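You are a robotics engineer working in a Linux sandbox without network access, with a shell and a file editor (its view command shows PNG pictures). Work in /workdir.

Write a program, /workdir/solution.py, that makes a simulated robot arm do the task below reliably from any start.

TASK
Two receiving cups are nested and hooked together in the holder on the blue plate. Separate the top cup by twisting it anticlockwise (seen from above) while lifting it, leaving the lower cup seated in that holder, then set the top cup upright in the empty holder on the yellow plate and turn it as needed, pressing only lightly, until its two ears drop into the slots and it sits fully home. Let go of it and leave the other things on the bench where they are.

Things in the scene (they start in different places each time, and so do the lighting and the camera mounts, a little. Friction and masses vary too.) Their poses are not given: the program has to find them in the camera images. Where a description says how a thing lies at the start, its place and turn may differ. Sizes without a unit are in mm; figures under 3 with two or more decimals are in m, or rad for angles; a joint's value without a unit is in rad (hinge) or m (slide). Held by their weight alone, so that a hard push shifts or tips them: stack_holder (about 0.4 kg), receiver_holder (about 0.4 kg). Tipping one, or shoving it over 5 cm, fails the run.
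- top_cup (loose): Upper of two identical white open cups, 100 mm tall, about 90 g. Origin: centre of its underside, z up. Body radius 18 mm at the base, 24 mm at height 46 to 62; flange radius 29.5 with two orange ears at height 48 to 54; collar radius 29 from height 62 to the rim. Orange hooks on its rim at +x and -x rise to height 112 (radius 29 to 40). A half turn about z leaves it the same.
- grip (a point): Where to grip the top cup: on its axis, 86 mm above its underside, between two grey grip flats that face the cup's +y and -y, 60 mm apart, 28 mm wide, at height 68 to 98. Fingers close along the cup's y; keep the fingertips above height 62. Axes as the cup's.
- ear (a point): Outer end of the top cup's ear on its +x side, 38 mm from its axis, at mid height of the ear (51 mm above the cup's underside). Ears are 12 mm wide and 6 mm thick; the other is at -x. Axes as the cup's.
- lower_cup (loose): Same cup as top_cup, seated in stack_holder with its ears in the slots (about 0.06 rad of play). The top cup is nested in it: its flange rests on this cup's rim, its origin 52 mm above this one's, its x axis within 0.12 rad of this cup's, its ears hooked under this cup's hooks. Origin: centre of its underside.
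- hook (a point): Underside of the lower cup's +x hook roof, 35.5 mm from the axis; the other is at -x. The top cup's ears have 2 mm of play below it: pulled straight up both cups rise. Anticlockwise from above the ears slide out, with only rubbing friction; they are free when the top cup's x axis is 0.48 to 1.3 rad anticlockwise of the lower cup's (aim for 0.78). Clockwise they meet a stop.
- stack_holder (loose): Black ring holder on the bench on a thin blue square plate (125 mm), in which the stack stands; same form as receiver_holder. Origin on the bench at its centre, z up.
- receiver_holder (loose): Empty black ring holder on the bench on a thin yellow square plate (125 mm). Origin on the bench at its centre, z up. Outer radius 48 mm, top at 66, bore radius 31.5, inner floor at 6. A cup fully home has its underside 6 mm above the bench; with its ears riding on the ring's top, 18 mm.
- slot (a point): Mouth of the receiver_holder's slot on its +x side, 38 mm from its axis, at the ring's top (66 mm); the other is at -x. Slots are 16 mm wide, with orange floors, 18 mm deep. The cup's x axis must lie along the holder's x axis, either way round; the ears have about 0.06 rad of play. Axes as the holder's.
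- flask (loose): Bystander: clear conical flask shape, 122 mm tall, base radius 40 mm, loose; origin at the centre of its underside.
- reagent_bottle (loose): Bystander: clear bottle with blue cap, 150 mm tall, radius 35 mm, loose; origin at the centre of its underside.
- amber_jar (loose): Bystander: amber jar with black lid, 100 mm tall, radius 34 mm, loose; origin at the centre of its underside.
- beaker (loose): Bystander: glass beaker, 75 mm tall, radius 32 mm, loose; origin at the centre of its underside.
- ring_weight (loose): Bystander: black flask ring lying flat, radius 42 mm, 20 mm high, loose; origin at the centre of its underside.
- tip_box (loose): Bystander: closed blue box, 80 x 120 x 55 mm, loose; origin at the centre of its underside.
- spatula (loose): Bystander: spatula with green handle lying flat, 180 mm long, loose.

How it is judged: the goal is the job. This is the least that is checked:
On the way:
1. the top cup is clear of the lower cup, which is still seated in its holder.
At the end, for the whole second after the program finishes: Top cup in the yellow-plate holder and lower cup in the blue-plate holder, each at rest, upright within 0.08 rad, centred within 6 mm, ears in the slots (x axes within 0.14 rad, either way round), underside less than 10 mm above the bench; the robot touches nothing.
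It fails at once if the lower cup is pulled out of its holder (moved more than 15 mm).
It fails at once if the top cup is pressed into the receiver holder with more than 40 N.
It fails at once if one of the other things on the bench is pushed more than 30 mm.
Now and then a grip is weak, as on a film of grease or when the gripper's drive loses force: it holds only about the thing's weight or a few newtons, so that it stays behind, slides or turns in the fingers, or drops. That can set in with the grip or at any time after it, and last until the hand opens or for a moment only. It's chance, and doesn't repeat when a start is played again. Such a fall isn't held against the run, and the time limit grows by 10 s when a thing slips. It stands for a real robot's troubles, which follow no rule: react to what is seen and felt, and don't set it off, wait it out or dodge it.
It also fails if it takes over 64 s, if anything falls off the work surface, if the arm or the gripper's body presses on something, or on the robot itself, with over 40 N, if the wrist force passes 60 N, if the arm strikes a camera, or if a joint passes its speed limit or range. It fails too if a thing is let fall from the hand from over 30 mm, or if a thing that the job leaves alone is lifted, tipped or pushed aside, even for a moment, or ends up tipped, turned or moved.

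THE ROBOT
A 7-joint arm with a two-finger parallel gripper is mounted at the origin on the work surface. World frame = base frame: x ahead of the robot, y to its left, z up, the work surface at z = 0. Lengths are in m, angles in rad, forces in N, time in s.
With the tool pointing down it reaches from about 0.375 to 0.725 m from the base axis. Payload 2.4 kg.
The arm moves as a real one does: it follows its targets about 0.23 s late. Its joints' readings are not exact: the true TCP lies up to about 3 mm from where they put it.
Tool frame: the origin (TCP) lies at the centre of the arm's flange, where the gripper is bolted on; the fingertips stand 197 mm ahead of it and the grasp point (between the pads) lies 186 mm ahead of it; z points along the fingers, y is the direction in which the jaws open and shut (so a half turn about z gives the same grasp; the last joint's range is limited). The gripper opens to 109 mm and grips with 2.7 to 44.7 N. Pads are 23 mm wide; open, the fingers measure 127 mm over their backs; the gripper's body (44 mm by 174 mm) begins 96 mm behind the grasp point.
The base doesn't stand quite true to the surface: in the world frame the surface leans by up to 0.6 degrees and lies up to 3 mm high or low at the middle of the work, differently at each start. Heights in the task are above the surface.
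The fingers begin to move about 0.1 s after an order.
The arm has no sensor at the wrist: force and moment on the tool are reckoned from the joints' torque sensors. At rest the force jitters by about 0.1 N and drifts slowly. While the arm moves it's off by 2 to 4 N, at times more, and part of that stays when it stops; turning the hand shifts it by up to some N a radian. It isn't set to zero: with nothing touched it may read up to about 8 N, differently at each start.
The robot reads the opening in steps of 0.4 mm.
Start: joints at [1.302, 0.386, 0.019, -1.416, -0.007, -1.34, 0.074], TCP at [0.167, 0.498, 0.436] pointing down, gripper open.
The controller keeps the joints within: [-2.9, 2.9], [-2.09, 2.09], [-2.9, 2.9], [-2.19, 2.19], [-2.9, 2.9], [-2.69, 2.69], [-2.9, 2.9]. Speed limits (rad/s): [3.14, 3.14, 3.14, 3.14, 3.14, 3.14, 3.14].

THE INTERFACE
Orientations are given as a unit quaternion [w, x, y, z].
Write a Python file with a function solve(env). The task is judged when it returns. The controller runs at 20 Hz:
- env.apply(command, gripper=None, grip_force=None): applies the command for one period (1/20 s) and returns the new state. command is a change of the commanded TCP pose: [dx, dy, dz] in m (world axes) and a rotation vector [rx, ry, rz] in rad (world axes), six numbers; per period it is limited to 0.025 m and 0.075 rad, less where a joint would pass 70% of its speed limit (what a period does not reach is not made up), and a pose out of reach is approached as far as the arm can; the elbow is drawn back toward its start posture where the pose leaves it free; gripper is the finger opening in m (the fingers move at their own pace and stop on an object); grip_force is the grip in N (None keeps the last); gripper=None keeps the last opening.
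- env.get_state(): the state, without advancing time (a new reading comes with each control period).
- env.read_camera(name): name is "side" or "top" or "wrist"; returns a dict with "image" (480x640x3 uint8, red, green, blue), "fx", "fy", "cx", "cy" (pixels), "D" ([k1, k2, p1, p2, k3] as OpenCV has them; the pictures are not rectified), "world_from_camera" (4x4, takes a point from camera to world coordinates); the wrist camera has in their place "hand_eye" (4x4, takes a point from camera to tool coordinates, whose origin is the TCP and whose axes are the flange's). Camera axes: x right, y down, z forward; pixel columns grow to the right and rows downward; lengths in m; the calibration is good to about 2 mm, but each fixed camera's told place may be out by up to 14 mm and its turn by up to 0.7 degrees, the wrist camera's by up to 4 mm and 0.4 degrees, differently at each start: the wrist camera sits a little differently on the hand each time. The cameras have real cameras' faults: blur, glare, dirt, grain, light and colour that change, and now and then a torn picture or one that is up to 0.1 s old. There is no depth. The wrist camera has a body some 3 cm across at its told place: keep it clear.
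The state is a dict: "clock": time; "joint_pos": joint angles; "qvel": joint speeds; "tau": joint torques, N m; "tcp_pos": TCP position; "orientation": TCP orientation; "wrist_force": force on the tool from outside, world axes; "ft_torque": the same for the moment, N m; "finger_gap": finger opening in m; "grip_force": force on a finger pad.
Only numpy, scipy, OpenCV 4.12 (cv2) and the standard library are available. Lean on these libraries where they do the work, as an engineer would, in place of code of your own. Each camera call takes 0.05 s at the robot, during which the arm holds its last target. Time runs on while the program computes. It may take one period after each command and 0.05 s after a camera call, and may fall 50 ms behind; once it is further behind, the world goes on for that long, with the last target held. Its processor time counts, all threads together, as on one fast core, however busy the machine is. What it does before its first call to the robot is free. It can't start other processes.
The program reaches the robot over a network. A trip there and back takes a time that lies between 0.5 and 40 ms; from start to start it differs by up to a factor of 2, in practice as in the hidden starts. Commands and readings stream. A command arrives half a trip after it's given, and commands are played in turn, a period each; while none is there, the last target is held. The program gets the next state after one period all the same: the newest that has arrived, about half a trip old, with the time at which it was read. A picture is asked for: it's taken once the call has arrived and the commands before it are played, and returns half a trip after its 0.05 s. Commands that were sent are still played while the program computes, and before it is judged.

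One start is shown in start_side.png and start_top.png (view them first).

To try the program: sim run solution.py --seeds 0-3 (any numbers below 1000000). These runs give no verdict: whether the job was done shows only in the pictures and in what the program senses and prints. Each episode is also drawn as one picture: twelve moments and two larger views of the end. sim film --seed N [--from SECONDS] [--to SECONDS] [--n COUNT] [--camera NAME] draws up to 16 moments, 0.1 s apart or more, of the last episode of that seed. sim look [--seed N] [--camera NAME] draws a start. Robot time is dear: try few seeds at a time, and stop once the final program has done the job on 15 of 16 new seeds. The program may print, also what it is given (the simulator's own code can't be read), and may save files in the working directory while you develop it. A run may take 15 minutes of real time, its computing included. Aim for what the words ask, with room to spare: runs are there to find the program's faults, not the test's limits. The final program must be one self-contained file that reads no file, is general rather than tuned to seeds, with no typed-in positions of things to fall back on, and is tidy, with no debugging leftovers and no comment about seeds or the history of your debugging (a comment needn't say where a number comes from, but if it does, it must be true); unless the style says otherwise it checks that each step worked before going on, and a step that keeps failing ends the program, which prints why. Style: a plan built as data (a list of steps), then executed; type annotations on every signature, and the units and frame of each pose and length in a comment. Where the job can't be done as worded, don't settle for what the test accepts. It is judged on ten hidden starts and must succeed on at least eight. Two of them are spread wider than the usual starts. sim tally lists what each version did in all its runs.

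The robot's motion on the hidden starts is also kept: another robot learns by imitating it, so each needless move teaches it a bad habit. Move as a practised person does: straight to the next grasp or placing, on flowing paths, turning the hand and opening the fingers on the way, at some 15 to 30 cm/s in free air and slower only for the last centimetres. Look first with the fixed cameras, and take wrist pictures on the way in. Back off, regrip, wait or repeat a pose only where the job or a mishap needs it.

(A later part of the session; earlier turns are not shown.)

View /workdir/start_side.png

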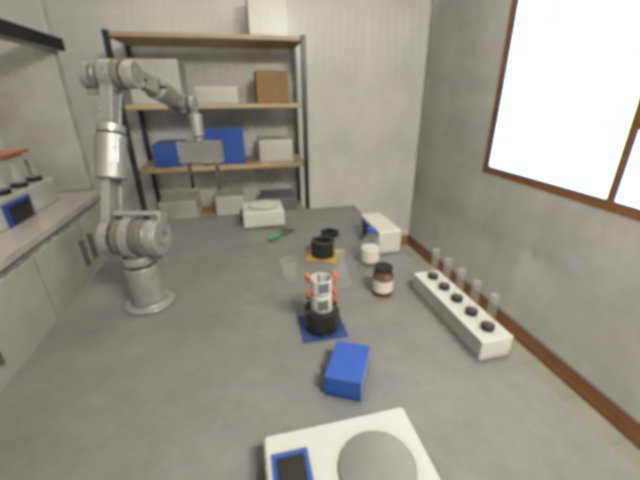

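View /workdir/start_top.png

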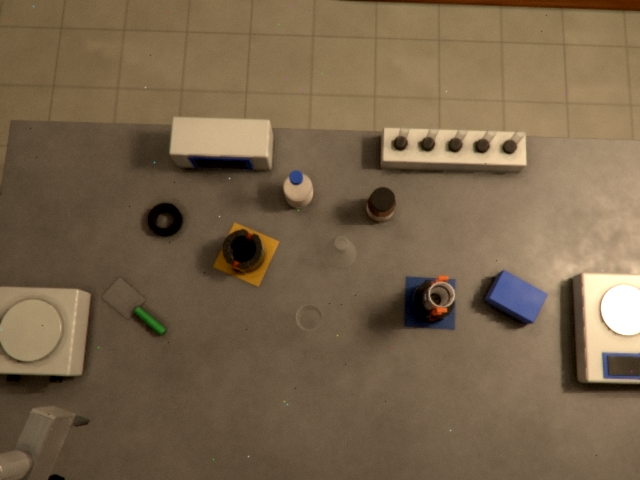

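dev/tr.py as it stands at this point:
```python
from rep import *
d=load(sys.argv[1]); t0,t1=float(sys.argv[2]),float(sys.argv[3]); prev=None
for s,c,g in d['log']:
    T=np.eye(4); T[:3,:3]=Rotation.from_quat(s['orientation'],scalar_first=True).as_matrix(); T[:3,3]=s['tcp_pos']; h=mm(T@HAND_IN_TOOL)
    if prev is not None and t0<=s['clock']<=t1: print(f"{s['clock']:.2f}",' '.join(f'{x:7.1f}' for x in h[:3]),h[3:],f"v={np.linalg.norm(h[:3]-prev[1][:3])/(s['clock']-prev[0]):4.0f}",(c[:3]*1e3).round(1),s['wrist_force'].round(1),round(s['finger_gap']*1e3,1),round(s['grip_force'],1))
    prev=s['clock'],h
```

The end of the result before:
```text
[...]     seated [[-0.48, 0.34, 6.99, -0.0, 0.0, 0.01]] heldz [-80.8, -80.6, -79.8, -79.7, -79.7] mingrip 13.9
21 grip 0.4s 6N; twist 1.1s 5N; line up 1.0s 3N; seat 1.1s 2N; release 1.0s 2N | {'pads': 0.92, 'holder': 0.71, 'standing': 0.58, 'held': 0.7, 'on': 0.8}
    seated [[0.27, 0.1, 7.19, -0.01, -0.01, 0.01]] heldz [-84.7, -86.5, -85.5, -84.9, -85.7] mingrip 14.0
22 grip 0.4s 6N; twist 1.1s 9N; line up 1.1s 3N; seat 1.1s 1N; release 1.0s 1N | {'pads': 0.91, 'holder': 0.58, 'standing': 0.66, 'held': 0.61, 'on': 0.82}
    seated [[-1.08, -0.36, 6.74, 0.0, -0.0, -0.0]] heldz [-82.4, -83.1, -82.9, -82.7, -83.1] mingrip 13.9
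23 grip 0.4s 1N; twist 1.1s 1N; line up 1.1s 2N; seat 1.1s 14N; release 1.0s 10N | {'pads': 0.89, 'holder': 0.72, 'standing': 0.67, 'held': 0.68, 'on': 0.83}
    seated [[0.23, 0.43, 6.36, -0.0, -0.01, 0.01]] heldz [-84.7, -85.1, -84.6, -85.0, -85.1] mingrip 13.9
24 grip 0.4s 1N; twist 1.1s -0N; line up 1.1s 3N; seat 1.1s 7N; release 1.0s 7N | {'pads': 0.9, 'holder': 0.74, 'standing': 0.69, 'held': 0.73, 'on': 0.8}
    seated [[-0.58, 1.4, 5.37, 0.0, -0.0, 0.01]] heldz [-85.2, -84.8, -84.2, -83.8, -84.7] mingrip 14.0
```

View /workdir/pics/film_38_13.png

```bash
cd /workdir; python3 dev/tr.py 22 0 12 | awk 'NR%2==0' | cut -c1-120
```

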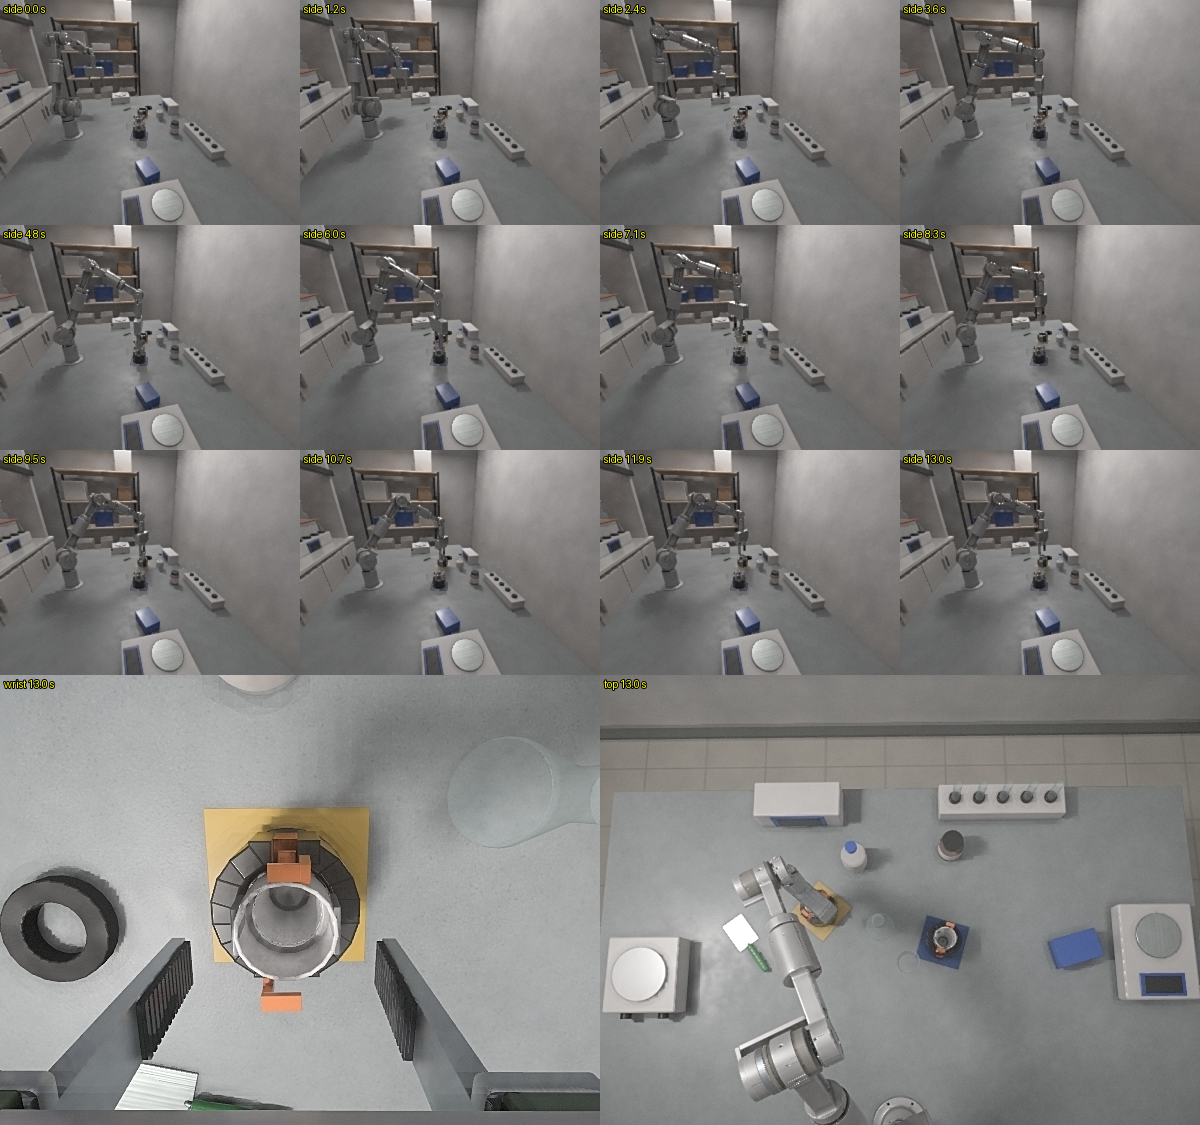

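```text
0.41   165.9   497.6   248.7 [1.246 0.001 0.004] v=   0 [ 0.4 -0.7  0. ] [ 1.9  2.3 -0.8] 109.0 0.0
0.51   165.9   497.5   248.8 [1.246 0.001 0.004] v=   2 [ 1.9 -3.2  0. ] [ 1.8  2.2 -1.1] 102.0 0.0
0.61   166.8   496.4   249.4 [1.243 0.    0.003] v=  23 [ 4.1 -6.7  0. ] [ 0.1  2.1 -1.8] 89.6 0.0
0.71   168.6   491.8   249.6 [ 1.232 -0.     0.001] v=  60 [ 6.  -9.9  0. ] [ 0.4  5.3 -0.2] 86.5 0.0
0.81   175.3   481.4   249.7 [ 1.204 -0.     0.001] v= 155 [  7.  -11.5  -0.3] [-0.8  4.  -0.7] 86.1 0.0
0.91   186.4   465.2   250.0 [ 1.157 -0.    -0.   ] v= 208 [  7.  -11.6  -0.2] [ 0.3  3.1 -0.5] 86.1 0.0
1.01   199.1   445.7   249.9 [ 1.1   -0.    -0.001] v= 240 [  7.  -11.6  -0.1] [-1.4  4.7 -2.1] 86.1 0.0
1.11   212.7   424.2   249.8 [ 1.038 -0.001 -0.001] v= 258 [  7.  -11.6  -0.1] [-1.4  4.  -1. ] 86.1 0.0
1.21   226.7   401.8   249.7 [ 0.973 -0.001 -0.002] v= 266 [  7.  -11.5  -0. ] [-0.1  3.9 -1.7] 86.1 0.0
1.31   240.9   378.9   249.5 [ 0.907 -0.001 -0.002] v= 271 [  7.  -11.5  -0. ] [ 1.5  5.7 -1. ] 86.1 0.0
1.41   255.4   355.6   249.3 [ 0.84  -0.001 -0.002] v= 275 [  6.9 -11.6  -0.1] [-0.2  4.  -0.7] 86.1 0.0
1.51   270.0   332.0   249.1 [ 0.772 -0.001 -0.002] v= 279 [  6.6 -11.8  -0.1] [ 0.3  3.6 -0.7] 86.1 0.0
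1.61   284.5   308.1   249.0 [ 0.703 -0.001 -0.002] v= 278 [  6.1 -12.   -0. ] [ 0.9  3.5 -0.3] 86.1 0.0
1.71   297.6   284.7   248.8 [ 0.637 -0.001 -0.002] v= 270 [  5.8 -12.2  -0. ] [ 1.3  5.  -1.4] 86.1 0.0
1.81   310.2   260.9   248.7 [ 0.57  -0.001 -0.002] v= 270 [  5.6 -12.3  -0. ] [-1.6  4.5 -0.5] 86.1 0.0
1.91   322.1   236.7   248.6 [ 0.504 -0.001 -0.002] v= 270 [  5.5 -12.3   0. ] [-0.2  5.  -0.4] 86.1 0.0
2.01   333.5   212.2   248.6 [ 0.437 -0.002 -0.002] v= 270 [  5.1 -12.5   0. ] [-0.1  3.6 -0.6] 86.1 0.0
2.11   344.5   187.6   248.5 [ 0.37  -0.002 -0.002] v= 270 [  4.7 -12.7   0. ] [ 1.5  5.7 -1.4] 86.1 0.0
2.21   354.9   162.7   248.7 [ 0.304 -0.002 -0.001] v= 270 [  4.3 -12.9   0. ] [ 0.3  5.3 -1.3] 86.1 0.0
2.31   364.2   137.1   249.1 [ 0.238 -0.003 -0.   ] v= 273 [  4.1 -13.   -0. ] [0.4 5.  0.5] 86.1 0.0
2.41   372.0   111.0   248.5 [ 0.171 -0.001 -0.   ] v= 272 [  4.1 -13.   -0. ] [ 0.1  6.  -1.3] 86.1 0.0
2.51   380.7    85.4   248.4 [ 0.105 -0.002 -0.   ] v= 271 [  4.1 -13.   -0. ] [ 1.1  4.6 -0.5] 86.1 0.0
2.61   389.0    59.6   248.4 [ 0.038 -0.002 -0.   ] v= 271 [  4.1 -13.   -0. ] [ 0.3  4.5 -1.1] 86.1 0.0
2.71   397.2    33.8   248.5 [-0.028 -0.002 -0.   ] v= 271 [  4.2 -13.    0. ] [ 1.2  4.9 -1.2] 86.1 0.0
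2.81   405.4     7.9   248.6 [-0.094 -0.002 -0.   ] v= 271 [  4.1 -13.    0. ] [ 1.4  5.7 -1. ] 86.1 0.0
2.91   413.5   -18.0   248.6 [-0.161 -0.002 -0.001] v= 271 [  3.7 -11.7   0. ] [ 2.2  5.5 -2.5] 86.1 0.0
3.01   421.5   -43.5   248.7 [-0.226 -0.002 -0.001] v= 265 [ 2.7 -8.4 -0. ] [ 1.2  4.2 -2.2] 86.1 0.0
3.17   432.6   -81.0   248.7 [-0.321 -0.003 -0.002] v= 226 [ 1.5 -4.7 -1.6] [ 2.4  4.8 -0.9] 86.1 0.0
3.27   436.3   -96.2   248.4 [-0.361 -0.003 -0.003] v= 143 [ 0.1 -0.9 -2.5] [1.  4.9 0.1] 86.1 0.0
3.38   438.6  -105.0   246.5 [-0.382 -0.002 -0.003] v=  79 [ 0.  -2.2 -3.7] [ 1.5  5.  -1.4] 86.1 0.0
3.48   441.3  -109.7   242.9 [-0.39  -0.003 -0.002] v=  63 [ 0.  -1.6 -4.3] [ 0.9  5.6 -0.8] 86.1 0.0
3.58   443.7  -113.6   237.3 [-0.391 -0.005 -0.001] v=  76 [ 0.  -0.1 -7. ] [2.1 5.2 0.5] 86.1 0.0
3.73   443.9  -117.5   224.3 [-0.39  -0.003 -0.003] v=  82 [-0.2 -0.  -3.8] [ 2.2  4.4 -1.1] 86.1 0.0
3.83   443.8  -118.5   216.1 [-0.389 -0.002 -0.003] v=  83 [-0.6 -0.4 -3.9] [0.9 4.9 0.2] 86.1 0.0
3.93   443.3  -119.1   208.0 [-0.386 -0.002 -0.003] v=  81 [-0.3 -0.2 -5. ] [0.1 4.6 0. ] 86.1 0.0
4.03   442.5  -119.8   199.6 [-0.38  -0.002 -0.003] v=  86 [-0.   0.1 -6.1] [ 1.7  4.6 -0.1] 86.1 0.0
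4.13   441.9  -120.2   190.1 [-0.375 -0.002 -0.004] v=  99 [-0.   0.1 -6.3] [1.4 3.5 1. ] 86.1 0.0
4.23   441.6  -120.4   179.1 [-0.373 -0.002 -0.004] v= 113 [-0.   0.  -7.4] [2.7 4.6 0.9] 86.1 0.0
4.40   441.1  -120.6   160.7 [-0.37  -0.001 -0.005] v=  96 [-0.  -0.  -1.3] [2.3 4.2 1. ] 86.1 0.0
4.50   441.1  -120.5   153.0 [-0.37  -0.001 -0.004] v=  72 [-0.2 -0.2 -1.8] [ 0.8  6.  -0.7] 86.1 0.0
4.60   441.1  -120.3   147.4 [-0.37  -0.001 -0.003] v=  52 [-0. -0.  0.] [0.2 4.3 0.2] 86.1 0.0
4.70   440.8  -120.4   143.6 [-0.368 -0.001 -0.003] v=  33 [0.  0.  0.5] [2.2 5.8 0.3] 79.2 0.0
4.80   440.7  -120.6   141.7 [-0.368 -0.001 -0.004] v=  16 [0. 0. 0.] [2.  5.3 0.3] 65.2 0.0
4.90   440.6  -120.7   141.2 [-0.367  0.    -0.004] v=   2 [0. 0. 0.] [1.2 4.2 7.4] 60.1 14.0
5.00   440.6  -120.6   141.2 [-0.367  0.001 -0.004] v=   0 [0. 0. 0.] [1.3 4.  8. ] 60.1 14.0
5.10   440.6  -120.6   141.2 [-0.366  0.001 -0.004] v=   0 [0. 0. 0.] [1.2 4.  8.1] 60.1 14.0
5.20   440.6  -120.7   141.2 [-0.356  0.001 -0.005] v=   1 [0.  0.  0.1] [1.3 3.7 8.7] 60.1 14.0
5.30   440.7  -120.8   141.2 [-0.325  0.001 -0.005] v=   2 [0.  0.  0.1] [1.2 4.9 7.4] 60.1 14.0
5.40   440.7  -121.0   141.2 [-0.265  0.001 -0.005] v=   2 [0.  0.  0.1] [2.  4.  8.9] 60.1 14.0
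5.50   440.7  -121.2   141.2 [-0.173  0.001 -0.005] v=   2 [0.  0.  0.1] [1.4 4.2 6.5] 60.1 13.9
5.60   440.4  -121.2   141.2 [-0.059  0.002 -0.004] v=   4 [0.  0.  0.1] [1.3 3.7 6.2] 60.1 13.9
5.70   440.1  -121.3   141.3 [ 0.062  0.003 -0.004] v=   2 [0.  0.  0.1] [0.9 4.8 4.9] 60.1 13.9
5.80   440.1  -121.4   141.3 [ 0.177  0.004 -0.003] v=   1 [0. 0. 0.] [0.3 4.  5.6] 60.1 13.9
5.97   440.1  -121.4   141.4 [ 0.313  0.004 -0.003] v=   0 [0. 0. 0.] [2.4 4.9 5.3] 60.1 13.9
6.07   440.2  -121.4   141.4 [ 0.354  0.004 -0.003] v=   2 [0.  0.  0.7] [3.2 4.5 3.8] 60.1 13.9
6.17   440.4  -121.3   141.5 [ 0.376  0.002 -0.003] v=   4 [0.  0.  3.3] [0.8 3.4 2. ] 60.1 14.0
6.27   440.9  -120.1   142.3 [ 0.386 -0.    -0.002] v=  18 [0.  0.  6.8] [ 1.9  2.4 -2.4] 60.1 14.0
6.37   439.4  -119.8   147.4 [ 0.39   0.002 -0.   ] v=  68 [ 0.  -0.   9.8] [ 2.2  2.6 -3.4] 60.1 14.0
6.53   440.5  -119.8   169.6 [ 0.394  0.001 -0.001] v= 148 [ 0.  -0.  18.4] [ 0.4  3.5 -2.2] 60.1 14.0
6.63   440.6  -119.8   185.8 [ 0.394  0.001 -0.001] v= 170 [0.1 0.7 7.9] [ 0.9  3.  -2. ] 60.1 14.0
6.73   441.2  -119.8   204.6 [ 0.394 -0.    -0.002] v= 188 [0.5 3.6 4.4] [ 2.4  4.2 -2.2] 60.1 14.0
6.83   441.3  -118.8   221.2 [ 0.388 -0.001 -0.003] v= 156 [1.  7.7 1.4] [ 1.   3.1 -2.8] 60.1 14.0
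6.93   441.8  -113.5   232.9 [ 0.375 -0.001 -0.003] v= 125 [ 1.4 11.4  0. ] [ 2.4  2.2 -1.2] 60.1 14.0
7.03   443.2  -101.7   239.7 [ 0.35  -0.001 -0.003] v= 147 [ 1.7 13.3  0. ] [ 0.6  1.4 -2.1] 60.1 14.0
7.13   445.6   -83.6   242.9 [ 0.311 -0.    -0.003] v= 199 [ 1.7 13.4  0. ] [ 1.1  1.3 -1.3] 60.1 14.0
7.23   448.7   -60.9   244.3 [ 0.264 -0.    -0.003] v= 237 [ 1.7 13.4  0. ] [ 1.1  1.4 -0.5] 60.1 14.0
7.33   452.1   -36.0   245.1 [ 0.211 -0.    -0.002] v= 256 [ 1.7 13.4  0. ] [ 1.4  1.5 -2.1] 60.1 14.0
7.43   455.4   -10.1   246.6 [ 0.156 -0.003 -0.003] v= 263 [ 1.7 13.4  0. ] [ 1.1  1.1 -1.1] 60.1 14.0
7.53   458.8    16.2   247.2 [ 0.099 -0.004 -0.003] v= 267 [ 1.7 13.4  0. ] [ 0.6  2.8 -0.6] 60.1 14.0
7.63   462.2    42.8   247.4 [ 0.041 -0.004 -0.002] v= 268 [ 1.7 13.4  0. ] [ 1.   0.6 -1.2] 60.1 14.0
7.73   465.6    69.4   247.5 [-0.017 -0.004 -0.002] v= 268 [ 1.7 13.4 -0. ] [ 0.8  2.  -1.8] 60.1 14.0
7.83   468.9    96.0   247.6 [-0.076 -0.003 -0.002] v= 269 [ 1.7 13.4 -0. ] [ 1.   1.5 -1.7] 60.1 14.0
7.93   472.3   122.7   247.6 [-0.133 -0.003 -0.002] v= 269 [ 1.7 13.4 -0. ] [ 2.1  2.9 -1.7] 60.1 14.0
8.03   475.7   149.4   247.7 [-0.191 -0.003 -0.002] v= 269 [ 1.7 13.4 -0. ] [ 0.9  4.2 -0.4] 60.1 14.0
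8.13   479.1   176.1   247.8 [-0.248 -0.003 -0.002] v= 270 [ 1.7 13.4 -0. ] [ 1.2  3.1 -1.7] 60.1 14.0
8.23   482.5   202.9   247.8 [-0.306 -0.003 -0.001] v= 270 [ 1.6 13.1 -0. ] [ 0.9  5.  -1. ] 60.1 14.0
8.33   485.9   229.6   247.9 [-0.363 -0.002 -0.001] v= 269 [ 1.3 10.7 -0.1] [ 1.3  2.1 -2.8] 60.1 14.0
8.43   489.0   255.5   247.8 [-0.417 -0.002 -0.001] v= 256 [ 0.9  6.8 -0.1] [ 1.1  3.2 -1.2] 60.1 14.0
8.53   491.0   278.8   247.5 [-0.462 -0.002 -0.001] v= 226 [ 0.4  2.9 -0.9] [ 1.1  3.2 -1.8] 60.1 14.0
8.63   491.4   297.7   246.9 [-0.493 -0.    -0.   ] v= 171 [ 0.   0.4 -3.1] [ 2.3  3.6 -0.4] 60.1 14.0
8.73   492.6   307.5   245.0 [-0.516 -0.001 -0.001] v=  90 [ 0.   0.  -5.5] [ 1.7  5.  -0.2] 60.1 14.0
8.90   494.9   315.3   234.9 [-0.533 -0.002  0.002] v=  83 [  0.    0.  -12.9] [ 2.1  6.  -0.9] 60.1 14.0
9.00   495.4   315.9   224.6 [-0.538 -0.002  0.   ] v= 113 [-0.1  0.1 -6.5] [2.6 4.5 0.9] 60.1 14.0
9.10   495.9   315.4   211.3 [-0.541 -0.002 -0.002] v= 135 [-1.   1.1 -5.9] [2.8 3.9 1.8] 60.1 14.0
9.20   496.8   314.2   198.3 [-0.545 -0.003 -0.002] v= 129 [-0.5  0.6 -6.6] [2.5 4.1 0.5] 60.1 14.0
9.30   496.1   315.0   185.7 [-0.546 -0.003 -0.002] v= 130 [-0.   0.  -7.8] [ 3.   4.6 -0.3] 60.1 14.0
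9.40   495.1   316.5   172.3 [-0.545 -0.003 -0.002] v= 137 [-0.   0.  -8.3] [ 1.4  3.7 -0.9] 60.1 14.0
9.50   494.7   317.1   157.7 [-0.545 -0.003 -0.002] v= 150 [-0.   0.  -6.5] [2.6 3.6 1.1] 60.1 14.0
9.60   494.4   317.3   142.6 [-0.545 -0.003 -0.002] v= 150 [-0.   0.  -4.7] [ 2.2  4.8 -0.6] 60.1 14.0
9.77   493.7   317.5   122.7 [-0.545 -0.002 -0.003] v=  95 [-0.1  0.  -0. ] [ 1.5  2.9 -0.5] 60.1 14.0
9.87   493.1   318.1   116.6 [-0.544 -0.002 -0.003] v=  52 [-0.1 -0.2  0. ] [ 2.5  3.  -0.6] 60.1 14.0
9.97   492.5   318.7   113.6 [-0.543 -0.002 -0.003] v=  25 [-0.1 -0.2 -0.3] [ 1.8  5.1 -0.2] 60.1 14.0
10.07   492.1   318.9   112.2 [-0.542 -0.002 -0.003] v=  13 [ 0.   0.  -1.2] [ 2.3  4.4 -1.1] 60.1 14.0
10.17   491.8   318.9   110.9 [-0.541 -0.002 -0.003] v=  13 [ 0.   0.  -2.2] [ 3.2  4.1 -1.7] 60.1 14.0
10.27   491.6   318.9   108.8 [-0.541 -0.002 -0.003] v=  25 [ 0.   0.  -2.8] [ 2.6  5.4 -2.3] 60.1 14.0
10.37   491.5   318.8   105.2 [-0.54  -0.002 -0.003] v=  40 [ 0.   0.  -2.6] [ 2.   4.2 -0.1] 60.1 14.0
10.47   491.4   318.8   100.5 [-0.54  -0.001 -0.004] v=  48 [ 0.   0.  -1.7] [ 2.2  3.9 -0.5] 60.1 14.0
10.57   491.4   318.7    95.8 [-0.54  -0.001 -0.004] v=  46 [-0.   0.  -0.6] [ 1.8  4.1 -0.1] 60.1 14.0
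10.67   491.3   318.7    92.1 [-0.54  -0.001 -0.004] v=  34 [ 0.  0. -0.] [ 2.5  4.4 -0.3] 60.1 14.0
10.77   491.3   318.7    89.8 [-0.54  -0.001 -0.004] v=  19 [0. 0. 0.] [0.8 3.1 0.8] 60.1 14.0
10.93   491.4   318.8    88.4 [-0.54  -0.001 -0.004] v=   5 [0. 0. 0.] [1.  2.1 0. ] 60.1 14.0
11.03   491.4   318.8    88.2 [-0.54  -0.001 -0.004] v=   2 [0. 0. 0.] [ 0.7  2.2 -0.1] 60.1 14.0
11.13   491.4   318.8    88.1 [-0.54  -0.002 -0.003] v=   1 [0. 0. 1.] [0.6 2.7 0.6] 67.1 0.0
11.23   491.4   318.8    88.1 [-0.54  -0.002 -0.003] v=   1 [0.  0.  4.5] [0.8 2.1 0.4] 80.7 0.0
11.33   490.1   317.8    88.3 [-0.54   0.    -0.008] v=  24 [0. 0. 8.] [0.8 3.3 0.6] 85.4 0.0
11.43   489.7   317.4    94.3 [-0.54   0.001 -0.011] v=  83 [-0.   0.2  8.8] [ 2.3  3.5 -1. ] 85.7 0.0
11.53   490.6   318.1   107.2 [-0.54  -0.    -0.008] v= 141 [-0.   0.1  6.4] [ 3.1  5.4 -1.3] 86.1 0.0
11.63   490.9   319.1   121.9 [-0.54  -0.001 -0.006] v= 146 [0.  0.1 2.6] [ 1.3  5.9 -2.2] 86.1 0.0
11.73   490.9   319.8   134.5 [-0.539 -0.001 -0.005] v= 118 [0.  0.  0.1] [ 1.4  4.6 -0.2] 86.1 0.0
11.89   490.9   320.0   145.6 [-0.54  -0.001 -0.004] v=  58 [0. 0. 0.] [ 1.9  4.7 -2. ] 86.1 0.0
```

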